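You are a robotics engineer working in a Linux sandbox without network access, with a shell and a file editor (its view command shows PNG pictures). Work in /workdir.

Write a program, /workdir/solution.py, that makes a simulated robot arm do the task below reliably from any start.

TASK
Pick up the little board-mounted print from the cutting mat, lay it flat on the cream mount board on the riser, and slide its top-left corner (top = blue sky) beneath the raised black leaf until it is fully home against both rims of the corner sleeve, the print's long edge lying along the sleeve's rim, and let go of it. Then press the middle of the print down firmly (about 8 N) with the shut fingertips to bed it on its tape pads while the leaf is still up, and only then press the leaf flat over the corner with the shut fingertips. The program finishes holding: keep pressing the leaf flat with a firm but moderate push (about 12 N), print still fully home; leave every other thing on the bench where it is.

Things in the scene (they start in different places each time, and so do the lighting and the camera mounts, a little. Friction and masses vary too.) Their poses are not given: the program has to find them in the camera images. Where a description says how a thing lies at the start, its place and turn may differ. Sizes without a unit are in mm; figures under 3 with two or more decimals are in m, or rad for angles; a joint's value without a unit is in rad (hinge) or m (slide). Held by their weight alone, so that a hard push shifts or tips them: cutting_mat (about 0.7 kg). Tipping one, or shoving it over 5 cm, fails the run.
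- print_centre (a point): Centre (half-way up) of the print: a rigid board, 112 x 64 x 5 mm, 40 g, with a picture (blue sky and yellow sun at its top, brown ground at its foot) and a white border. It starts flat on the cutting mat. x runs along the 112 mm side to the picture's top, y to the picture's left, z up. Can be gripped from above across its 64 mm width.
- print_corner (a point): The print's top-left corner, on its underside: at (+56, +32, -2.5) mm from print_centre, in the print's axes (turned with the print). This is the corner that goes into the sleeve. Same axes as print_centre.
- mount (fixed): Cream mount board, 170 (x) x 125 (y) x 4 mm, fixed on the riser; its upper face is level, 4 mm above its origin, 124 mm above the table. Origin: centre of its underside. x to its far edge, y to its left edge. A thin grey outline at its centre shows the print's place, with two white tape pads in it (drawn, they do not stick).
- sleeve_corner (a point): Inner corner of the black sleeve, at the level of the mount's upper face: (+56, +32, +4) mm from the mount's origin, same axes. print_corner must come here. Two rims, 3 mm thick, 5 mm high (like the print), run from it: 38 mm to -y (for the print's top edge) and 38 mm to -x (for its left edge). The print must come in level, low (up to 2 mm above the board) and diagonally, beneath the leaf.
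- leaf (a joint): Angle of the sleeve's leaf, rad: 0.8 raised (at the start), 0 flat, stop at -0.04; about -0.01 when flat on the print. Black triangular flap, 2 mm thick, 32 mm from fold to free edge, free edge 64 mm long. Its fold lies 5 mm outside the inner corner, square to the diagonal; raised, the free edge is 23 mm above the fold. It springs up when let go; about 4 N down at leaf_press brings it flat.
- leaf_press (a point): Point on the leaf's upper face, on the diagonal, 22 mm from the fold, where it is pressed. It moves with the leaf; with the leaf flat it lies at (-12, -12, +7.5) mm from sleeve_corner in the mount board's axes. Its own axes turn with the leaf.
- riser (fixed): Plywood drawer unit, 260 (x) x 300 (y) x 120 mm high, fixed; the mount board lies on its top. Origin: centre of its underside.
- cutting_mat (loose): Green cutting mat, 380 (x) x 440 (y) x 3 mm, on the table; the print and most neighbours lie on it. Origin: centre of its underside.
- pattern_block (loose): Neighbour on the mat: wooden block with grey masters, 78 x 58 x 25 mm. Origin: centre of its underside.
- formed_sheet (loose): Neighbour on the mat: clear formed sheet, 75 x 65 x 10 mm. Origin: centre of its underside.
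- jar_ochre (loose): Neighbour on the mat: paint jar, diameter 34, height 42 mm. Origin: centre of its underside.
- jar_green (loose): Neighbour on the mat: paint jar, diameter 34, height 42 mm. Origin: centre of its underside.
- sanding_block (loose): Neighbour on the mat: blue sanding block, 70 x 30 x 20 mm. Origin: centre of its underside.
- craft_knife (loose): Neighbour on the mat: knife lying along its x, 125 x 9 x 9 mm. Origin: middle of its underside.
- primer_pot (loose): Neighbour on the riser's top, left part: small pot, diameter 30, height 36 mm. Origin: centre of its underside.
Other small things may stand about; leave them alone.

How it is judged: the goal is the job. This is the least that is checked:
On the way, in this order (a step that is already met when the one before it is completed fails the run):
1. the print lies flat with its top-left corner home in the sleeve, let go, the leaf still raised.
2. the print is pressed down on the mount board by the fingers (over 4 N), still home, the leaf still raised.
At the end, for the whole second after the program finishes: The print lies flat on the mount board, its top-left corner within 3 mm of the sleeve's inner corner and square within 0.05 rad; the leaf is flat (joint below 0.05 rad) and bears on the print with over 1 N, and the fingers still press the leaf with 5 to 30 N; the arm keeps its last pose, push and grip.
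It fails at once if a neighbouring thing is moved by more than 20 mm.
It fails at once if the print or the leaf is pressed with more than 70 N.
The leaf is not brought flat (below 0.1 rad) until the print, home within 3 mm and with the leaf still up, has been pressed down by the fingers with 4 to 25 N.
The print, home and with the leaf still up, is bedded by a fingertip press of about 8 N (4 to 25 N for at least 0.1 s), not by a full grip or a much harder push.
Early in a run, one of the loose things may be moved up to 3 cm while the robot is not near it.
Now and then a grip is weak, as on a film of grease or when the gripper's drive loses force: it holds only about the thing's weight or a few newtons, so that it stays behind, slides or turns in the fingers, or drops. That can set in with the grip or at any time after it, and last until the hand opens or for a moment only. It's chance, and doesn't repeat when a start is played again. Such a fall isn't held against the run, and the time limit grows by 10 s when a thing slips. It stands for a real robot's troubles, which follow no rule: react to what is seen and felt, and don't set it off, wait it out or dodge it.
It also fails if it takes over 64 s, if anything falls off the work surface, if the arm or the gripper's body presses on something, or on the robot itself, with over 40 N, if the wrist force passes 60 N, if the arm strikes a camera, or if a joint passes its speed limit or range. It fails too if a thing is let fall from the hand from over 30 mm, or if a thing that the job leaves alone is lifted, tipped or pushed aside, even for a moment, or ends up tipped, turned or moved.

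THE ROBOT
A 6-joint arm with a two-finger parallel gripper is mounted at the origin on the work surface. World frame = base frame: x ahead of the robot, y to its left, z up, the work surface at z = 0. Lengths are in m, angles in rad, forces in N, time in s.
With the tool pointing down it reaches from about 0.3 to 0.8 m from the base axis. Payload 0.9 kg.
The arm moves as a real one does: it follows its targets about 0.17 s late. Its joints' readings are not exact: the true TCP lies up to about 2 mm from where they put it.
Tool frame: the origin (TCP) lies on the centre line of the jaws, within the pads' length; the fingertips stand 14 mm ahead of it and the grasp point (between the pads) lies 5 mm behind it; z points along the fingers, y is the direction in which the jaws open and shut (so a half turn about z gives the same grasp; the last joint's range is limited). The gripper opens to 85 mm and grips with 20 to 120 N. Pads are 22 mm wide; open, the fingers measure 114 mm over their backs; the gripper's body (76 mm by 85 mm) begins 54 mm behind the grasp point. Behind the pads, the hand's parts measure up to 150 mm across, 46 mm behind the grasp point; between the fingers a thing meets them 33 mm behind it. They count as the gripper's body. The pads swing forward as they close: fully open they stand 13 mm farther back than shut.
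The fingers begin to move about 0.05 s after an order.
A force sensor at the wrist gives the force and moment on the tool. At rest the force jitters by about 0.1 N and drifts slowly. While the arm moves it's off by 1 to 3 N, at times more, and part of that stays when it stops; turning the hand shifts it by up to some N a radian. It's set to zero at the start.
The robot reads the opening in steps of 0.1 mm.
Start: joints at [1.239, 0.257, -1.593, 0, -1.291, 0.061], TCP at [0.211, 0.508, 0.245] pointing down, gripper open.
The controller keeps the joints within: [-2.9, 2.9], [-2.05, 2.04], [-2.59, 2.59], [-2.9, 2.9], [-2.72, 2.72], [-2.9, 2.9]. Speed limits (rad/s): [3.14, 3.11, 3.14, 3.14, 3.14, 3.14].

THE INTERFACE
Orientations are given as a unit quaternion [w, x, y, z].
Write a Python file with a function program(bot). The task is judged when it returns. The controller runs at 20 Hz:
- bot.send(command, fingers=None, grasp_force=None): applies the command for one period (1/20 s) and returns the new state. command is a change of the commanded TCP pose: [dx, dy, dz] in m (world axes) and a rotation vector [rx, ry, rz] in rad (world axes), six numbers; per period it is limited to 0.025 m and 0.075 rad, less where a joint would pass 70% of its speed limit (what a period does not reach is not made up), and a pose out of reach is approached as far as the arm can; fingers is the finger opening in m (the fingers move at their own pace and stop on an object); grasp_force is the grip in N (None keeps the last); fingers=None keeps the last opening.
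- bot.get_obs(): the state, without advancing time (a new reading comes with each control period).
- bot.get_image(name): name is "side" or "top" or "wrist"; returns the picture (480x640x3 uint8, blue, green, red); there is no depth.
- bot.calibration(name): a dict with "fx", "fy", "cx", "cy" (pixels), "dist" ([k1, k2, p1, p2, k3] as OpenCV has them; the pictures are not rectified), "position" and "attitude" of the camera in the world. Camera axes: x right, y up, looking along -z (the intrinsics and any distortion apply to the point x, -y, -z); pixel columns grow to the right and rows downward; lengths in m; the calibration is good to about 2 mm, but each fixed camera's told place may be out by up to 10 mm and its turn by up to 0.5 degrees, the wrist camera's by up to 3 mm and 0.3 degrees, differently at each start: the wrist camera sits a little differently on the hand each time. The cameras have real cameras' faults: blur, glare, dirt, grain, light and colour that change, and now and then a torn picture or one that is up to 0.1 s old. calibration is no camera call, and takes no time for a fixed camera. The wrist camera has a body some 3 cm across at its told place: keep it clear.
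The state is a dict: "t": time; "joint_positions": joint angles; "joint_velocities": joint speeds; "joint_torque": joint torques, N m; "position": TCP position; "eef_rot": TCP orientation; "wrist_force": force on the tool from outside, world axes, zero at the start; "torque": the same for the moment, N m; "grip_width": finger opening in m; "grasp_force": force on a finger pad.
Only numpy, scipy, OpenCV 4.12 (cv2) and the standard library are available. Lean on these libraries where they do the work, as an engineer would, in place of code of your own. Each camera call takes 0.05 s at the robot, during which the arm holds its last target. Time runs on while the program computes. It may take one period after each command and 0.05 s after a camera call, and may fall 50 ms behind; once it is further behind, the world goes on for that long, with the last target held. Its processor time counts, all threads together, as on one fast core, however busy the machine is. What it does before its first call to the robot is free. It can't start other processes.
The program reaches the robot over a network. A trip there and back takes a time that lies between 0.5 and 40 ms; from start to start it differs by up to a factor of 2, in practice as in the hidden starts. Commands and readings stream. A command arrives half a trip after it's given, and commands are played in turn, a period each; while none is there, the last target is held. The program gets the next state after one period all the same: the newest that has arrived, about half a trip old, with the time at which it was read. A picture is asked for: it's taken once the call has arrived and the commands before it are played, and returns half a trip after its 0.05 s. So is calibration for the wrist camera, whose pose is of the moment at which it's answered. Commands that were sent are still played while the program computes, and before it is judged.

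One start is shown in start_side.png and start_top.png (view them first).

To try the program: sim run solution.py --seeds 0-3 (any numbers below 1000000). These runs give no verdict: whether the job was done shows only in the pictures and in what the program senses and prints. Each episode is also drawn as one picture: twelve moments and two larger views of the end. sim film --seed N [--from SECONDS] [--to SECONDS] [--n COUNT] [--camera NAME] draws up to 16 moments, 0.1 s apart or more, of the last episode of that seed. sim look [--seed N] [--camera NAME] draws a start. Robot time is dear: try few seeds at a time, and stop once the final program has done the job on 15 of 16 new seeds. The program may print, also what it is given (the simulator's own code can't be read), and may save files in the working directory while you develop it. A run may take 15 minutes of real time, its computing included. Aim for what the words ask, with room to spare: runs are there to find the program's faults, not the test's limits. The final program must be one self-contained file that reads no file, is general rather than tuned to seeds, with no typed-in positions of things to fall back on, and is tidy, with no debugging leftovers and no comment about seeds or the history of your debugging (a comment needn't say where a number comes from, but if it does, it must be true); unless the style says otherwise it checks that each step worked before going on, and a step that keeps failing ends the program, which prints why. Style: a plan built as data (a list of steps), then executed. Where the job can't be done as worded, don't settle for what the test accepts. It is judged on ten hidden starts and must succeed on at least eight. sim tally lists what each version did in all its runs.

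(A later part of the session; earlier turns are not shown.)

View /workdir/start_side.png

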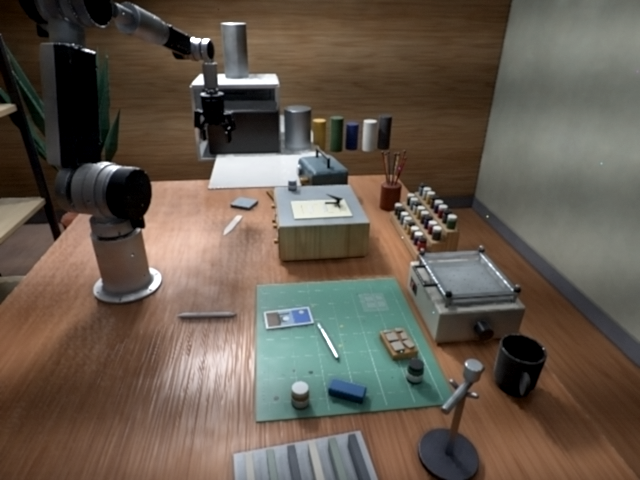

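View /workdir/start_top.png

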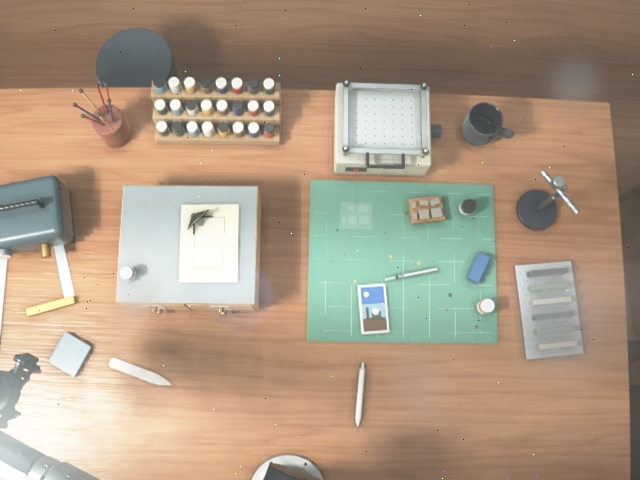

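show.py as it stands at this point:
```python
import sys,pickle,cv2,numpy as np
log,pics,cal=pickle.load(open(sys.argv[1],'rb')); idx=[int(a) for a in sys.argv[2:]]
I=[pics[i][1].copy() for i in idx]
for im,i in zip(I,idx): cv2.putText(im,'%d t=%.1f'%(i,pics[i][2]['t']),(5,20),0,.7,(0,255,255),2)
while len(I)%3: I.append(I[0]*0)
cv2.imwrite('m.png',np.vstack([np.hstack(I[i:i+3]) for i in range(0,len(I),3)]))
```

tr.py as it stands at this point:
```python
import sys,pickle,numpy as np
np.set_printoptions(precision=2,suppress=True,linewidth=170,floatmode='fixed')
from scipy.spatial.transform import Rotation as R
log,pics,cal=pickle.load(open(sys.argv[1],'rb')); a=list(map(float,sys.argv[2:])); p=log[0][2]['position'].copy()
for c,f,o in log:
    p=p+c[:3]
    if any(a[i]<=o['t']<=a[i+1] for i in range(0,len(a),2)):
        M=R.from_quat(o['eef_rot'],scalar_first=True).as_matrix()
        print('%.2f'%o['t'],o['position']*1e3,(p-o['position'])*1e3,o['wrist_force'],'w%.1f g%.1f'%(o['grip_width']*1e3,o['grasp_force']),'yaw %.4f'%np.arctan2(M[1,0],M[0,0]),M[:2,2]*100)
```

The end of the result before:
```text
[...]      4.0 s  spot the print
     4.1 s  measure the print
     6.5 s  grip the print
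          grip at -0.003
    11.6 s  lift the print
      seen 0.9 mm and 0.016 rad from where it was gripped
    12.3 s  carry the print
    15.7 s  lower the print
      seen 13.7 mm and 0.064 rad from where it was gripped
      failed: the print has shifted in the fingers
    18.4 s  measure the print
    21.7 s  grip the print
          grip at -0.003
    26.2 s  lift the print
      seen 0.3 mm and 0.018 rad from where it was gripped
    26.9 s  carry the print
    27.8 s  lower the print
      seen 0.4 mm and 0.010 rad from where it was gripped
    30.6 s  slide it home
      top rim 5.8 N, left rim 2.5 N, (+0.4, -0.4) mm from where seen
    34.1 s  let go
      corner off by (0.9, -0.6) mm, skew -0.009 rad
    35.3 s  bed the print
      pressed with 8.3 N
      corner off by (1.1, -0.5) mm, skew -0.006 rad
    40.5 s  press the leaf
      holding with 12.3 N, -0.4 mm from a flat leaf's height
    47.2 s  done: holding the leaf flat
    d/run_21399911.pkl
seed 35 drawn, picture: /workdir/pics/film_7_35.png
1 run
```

```bash
cd /workdir; python3 show.py d/run_21395552.pkl 1 2 6 9 10 11; mv m.png m1.png;  python3 show.py d/run_21399911.pkl 6 7 8; python3 -c "
import cv2,numpy as np
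cv2.imwrite('m.png',np.vstack([cv2.imread('m1.png'),cv2.imread('m.png')]))"; python3 tr.py d/run_21395552.pkl 18.5 25.2 | cut -c1-100 | awk 'NR%2'
```

View /workdir/m.png

```text
18.52 [527.76 166.38 132.76] [-0.32 -0.24  2.21] [ 4.40 -5.38  4.67] w62.8 g28.0 yaw -0.0308 [ 0.16 
18.62 [527.73 166.37 132.77] [-0.29 -0.24  2.20] [ 5.83 -4.85  3.63] w62.8 g27.9 yaw -0.0308 [ 0.15 
18.73 [527.11 166.13 132.75] [0.33 0.00 2.22] [ 5.75 -5.08  2.98] w62.8 g27.8 yaw -0.0307 [-0.06 -0.
18.82 [526.69 165.96 132.76] [0.75 0.17 2.21] [ 5.78 -4.85  2.64] w62.8 g27.8 yaw -0.0307 [-0.20 -0.
18.93 [526.36 165.85 132.93] [1.08 0.28 2.04] [ 5.54 -5.46 -0.19] w62.8 g27.5 yaw -0.0308 [-0.29 -0.
19.02 [526.37 165.86 133.40] [ 1.07  0.27 -0.23] [ 5.40 -5.56 -0.44] w62.8 g27.5 yaw -0.0308 [-0.24 
19.12 [526.39 165.86 133.45] [ 1.05  0.28 -0.28] [ 5.51 -5.55 -0.39] w62.8 g27.5 yaw -0.0308 [-0.23 
19.23 [526.38 165.86 133.44] [ 1.06  0.28 -0.27] [ 5.56 -5.45 -0.38] w62.8 g27.5 yaw -0.0308 [-0.24 
19.41 [526.81 166.02 133.48] [ 2.18  2.05 -0.30] [ 5.17 -5.54 -0.85] w62.8 g27.5 yaw -0.0308 [-0.09 
19.51 [528.00 166.83 134.54] [ 3.05  3.83 -1.37] [ 5.34 -5.65 -0.48] w62.8 g27.5 yaw -0.0312 [ 0.16 
19.61 [530.53 169.10 136.40] [ 2.59  4.13 -3.23] [ 5.51 -4.83 -0.46] w62.8 g27.5 yaw -0.0311 [0.63 0
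19.71 [532.90 171.76 136.05] [ 2.29  4.06 -2.88] [ 5.07 -5.55 -0.12] w62.8 g27.5 yaw -0.0309 [0.76 0
19.81 [534.43 174.14 134.90] [ 2.82  4.25 -1.73] [ 5.16 -5.54 -0.56] w62.8 g27.5 yaw -0.0308 [0.51 0
19.91 [536.09 176.56 134.22] [ 3.23  4.42 -1.05] [ 5.13 -5.58 -0.30] w62.8 g27.5 yaw -0.0307 [0.33 0
20.01 [537.97 179.07 133.96] [ 3.41  4.49 -0.79] [ 5.22 -5.20 -0.57] w62.8 g27.5 yaw -0.0307 [0.24 0
20.11 [539.93 181.60 133.85] [ 3.51  4.54 -0.68] [ 5.58 -5.74 -0.37] w62.8 g27.5 yaw -0.0307 [ 0.19 
20.21 [541.92 184.11 133.80] [ 2.04  2.67 -0.63] [ 4.95 -5.34 -0.18] w62.8 g27.5 yaw -0.0307 [ 0.17 
20.31 [543.33 185.97 133.63] [ 0.64  0.81 -0.46] [ 5.35 -5.12 -0.59] w62.8 g27.5 yaw -0.0306 [ 0.14 
20.41 [543.80 186.66 133.58] [ 0.16  0.13 -0.41] [ 5.21 -5.39 -0.38] w62.8 g27.5 yaw -0.0306 [ 0.11 
20.51 [543.92 186.77 133.69] [ 0.04  0.02 -0.51] [ 5.26 -6.11 -0.58] w62.8 g27.5 yaw -0.0309 [ 0.10 
20.61 [543.97 186.79 133.74] [-0.01  0.00 -0.57] [ 5.25 -6.38 -0.53] w62.8 g27.5 yaw -0.0310 [ 0.10 
20.71 [543.99 186.80 133.73] [ 0.18  0.12 -0.56] [ 5.18 -6.53 -0.59] w62.8 g27.5 yaw -0.0310 [ 0.09 
20.81 [544.06 186.82 133.73] [ 0.51  0.34 -0.56] [ 4.85 -7.16 -0.47] w62.8 g27.5 yaw -0.0310 [ 0.08 
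20.91 [544.20 186.85 133.68] [ 0.73  0.40 -0.51] [ 4.61 -8.36 -0.44] w62.8 g27.5 yaw -0.0313 [ 0.04 
21.01 [544.38 186.91 133.57] [ 0.89  0.21 -0.40] [ 4.11 -9.74 -0.20] w62.8 g27.5 yaw -0.0314 [-0.01 
21.11 [544.53 186.94 133.46] [ 1.03  0.02 -0.29] [  3.97 -11.26   0.07] w62.8 g27.6 yaw -0.0314 [-0.
21.21 [544.60 186.96 133.39] [ 1.23 -0.16 -0.21] [  3.64 -12.01   0.19] w62.8 g27.6 yaw -0.0315 [-0.
21.31 [544.67 186.98 133.34] [ 1.42 -0.33 -0.17] [  3.15 -12.45   0.23] w62.8 g27.6 yaw -0.0315 [-0.
21.41 [544.73 187.00 133.29] [ 1.56 -0.51 -0.12] [  3.21 -12.90   0.44] w62.8 g27.6 yaw -0.0315 [-0.
21.51 [544.80 187.01 133.23] [ 1.70 -0.67 -0.06] [  3.18 -13.57   0.16] w62.8 g27.6 yaw -0.0315 [-0.
21.61 [544.82 187.01 133.20] [ 1.88 -0.83 -0.03] [  2.89 -13.94   0.42] w62.8 g27.6 yaw -0.0313 [-0.
21.71 [544.85 187.02 133.16] [ 2.04 -0.99  0.01] [  2.77 -14.52   0.43] w62.8 g27.6 yaw -0.0310 [-0.
21.81 [544.90 187.01 133.15] [ 2.16 -1.15  0.02] [  3.00 -14.57   0.30] w62.8 g27.6 yaw -0.0306 [-0.
21.91 [545.02 187.00 133.10] [ 2.25 -1.29  0.07] [  2.76 -14.63   0.57] w62.8 g27.6 yaw -0.0302 [-0.
22.01 [545.27 186.95 133.13] [ 2.20 -1.39  0.04] [  3.16 -13.28  -0.15] w62.8 g27.5 yaw -0.0299 [-0.
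22.11 [545.49 186.91 133.13] [ 2.19 -1.51  0.04] [  3.27 -12.89  -0.31] w62.8 g27.5 yaw -0.0297 [-0.
22.21 [545.74 186.87 133.15] [ 2.15 -1.63  0.02] [  3.43 -12.29  -0.60] w62.8 g27.5 yaw -0.0295 [-0.
22.31 [546.01 186.84 133.19] [ 2.10 -1.75 -0.02] [  3.53 -11.60  -0.50] w62.8 g27.5 yaw -0.0293 [-0.
22.41 [546.30 186.81 133.25] [ 2.05 -1.88 -0.08] [  3.68 -11.05  -0.56] w62.8 g27.5 yaw -0.0290 [-0.
22.51 [546.60 186.77 133.30] [ 2.01 -2.00 -0.13] [  3.79 -10.46  -0.44] w62.8 g27.5 yaw -0.0289 [-0.
22.61 [546.93 186.74 133.36] [ 1.95 -2.13 -0.19] [  3.67 -10.13  -0.43] w62.8 g27.5 yaw -0.0287 [-0.
22.71 [547.29 186.69 133.43] [ 1.85 -2.24 -0.26] [ 4.35 -9.11 -0.62] w62.8 g27.6 yaw -0.0282 [-0.12 
22.81 [548.08 186.53 133.81] [ 1.39 -2.07 -0.64] [ 5.16 -5.15 -0.53] w62.8 g27.6 yaw -0.0277 [-0.01 
22.91 [548.76 186.22 134.06] [ 1.11 -1.48 -0.89] [ 5.12 -4.83 -0.04] w62.8 g27.6 yaw -0.0285 [ 0.05 
23.01 [549.03 185.86 133.83] [ 1.22 -0.82 -0.66] [ 2.89 -4.79  0.08] w62.8 g27.6 yaw -0.0294 [ 0.00 
23.11 [549.07 185.78 133.38] [ 1.28 -0.45 -0.21] [-0.14 -4.99  0.67] w62.8 g27.7 yaw -0.0301 [-0.08 
23.21 [549.11 185.81 133.07] [ 1.08 -0.17  0.10] [-1.92 -5.10  1.28] w62.8 g27.8 yaw -0.0302 [-0.14 
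23.31 [549.10 185.81 133.04] [0.90 0.13 0.13] [-2.26 -5.20  1.52] w62.8 g27.8 yaw -0.0302 [-0.18  0.
23.41 [549.11 185.81 133.05] [0.70 0.44 0.12] [-2.28 -5.26  1.53] w62.8 g27.8 yaw -0.0302 [-0.18 -0.
23.51 [549.10 185.80 133.04] [0.52 0.75 0.13] [-2.21 -5.22  1.51] w62.8 g27.8 yaw -0.0302 [-0.18 -0.
23.61 [549.11 185.82 133.05] [0.32 1.04 0.12] [-2.27 -4.87  1.41] w62.8 g27.8 yaw -0.0308 [-0.18  0.
23.71 [549.08 185.85 133.02] [0.16 1.31 0.15] [-1.79 -5.01  0.56] w62.8 g27.7 yaw -0.0315 [-0.18  0.
23.81 [549.08 185.87 133.02] [-0.03  1.60  0.15] [-1.67 -4.76  0.51] w62.8 g27.7 yaw -0.0320 [-0.18 
23.91 [549.07 185.90 133.03] [-0.22  1.88  0.14] [-1.58 -4.70  0.54] w62.8 g27.7 yaw -0.0326 [-0.19 
24.01 [549.07 185.91 133.03] [-0.40  2.17  0.14] [-1.77 -4.51  0.62] w62.8 g27.7 yaw -0.0332 [-0.19 
24.11 [549.03 186.06 133.03] [-0.55  2.33  0.14] [-0.60 -5.74  0.19] w62.8 g27.7 yaw -0.0339 [-0.18 
24.21 [548.99 186.24 133.04] [-0.67  2.46  0.13] [ 0.72 -6.04 -0.02] w62.8 g27.7 yaw -0.0343 [-0.18 
24.31 [548.92 186.71 133.07] [-0.57  2.28  0.10] [ 3.90 -6.71 -0.26] w62.8 g27.6 yaw -0.0349 [-0.16 
24.41 [548.88 186.88 133.11] [-0.24  2.15  0.06] [  4.22 -11.55  -0.18] w62.8 g27.6 yaw -0.0348 [-0.
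24.51 [548.88 186.90 133.13] [0.05 1.96 0.04] [  3.94 -12.76  -0.20] w62.8 g27.6 yaw -0.0343 [-0.10 
24.61 [548.88 186.90 133.13] [0.34 1.80 0.04] [  4.02 -12.58  -0.24] w62.8 g27.6 yaw -0.0343 [-0.10 
24.71 [548.88 186.90 133.13] [0.49 1.72 0.04] [  3.94 -12.66  -0.29] w62.8 g27.6 yaw -0.0343 [-0.10 
24.81 [549.78 187.63 133.63] [-0.41  1.00 -0.46] [ 4.97 -5.03  0.08] w72.1 g0.0 yaw -0.0337 [ 0.16 -
24.91 [550.20 188.38 134.11] [-0.84  0.25 -0.94] [ 5.05 -5.17  0.04] w74.0 g0.0 yaw -0.0325 [0.28 0.
25.01 [550.09 188.71 134.11] [-0.73 -0.09  4.06] [ 5.12 -5.51 -0.04] w74.0 g0.0 yaw -0.0316 [0.28 0.
25.11 [550.34 189.01 134.78] [-0.97 -0.38  8.39] [ 5.40 -5.20 -0.43] w74.0 g0.0 yaw -0.0312 [0.28 0.
```

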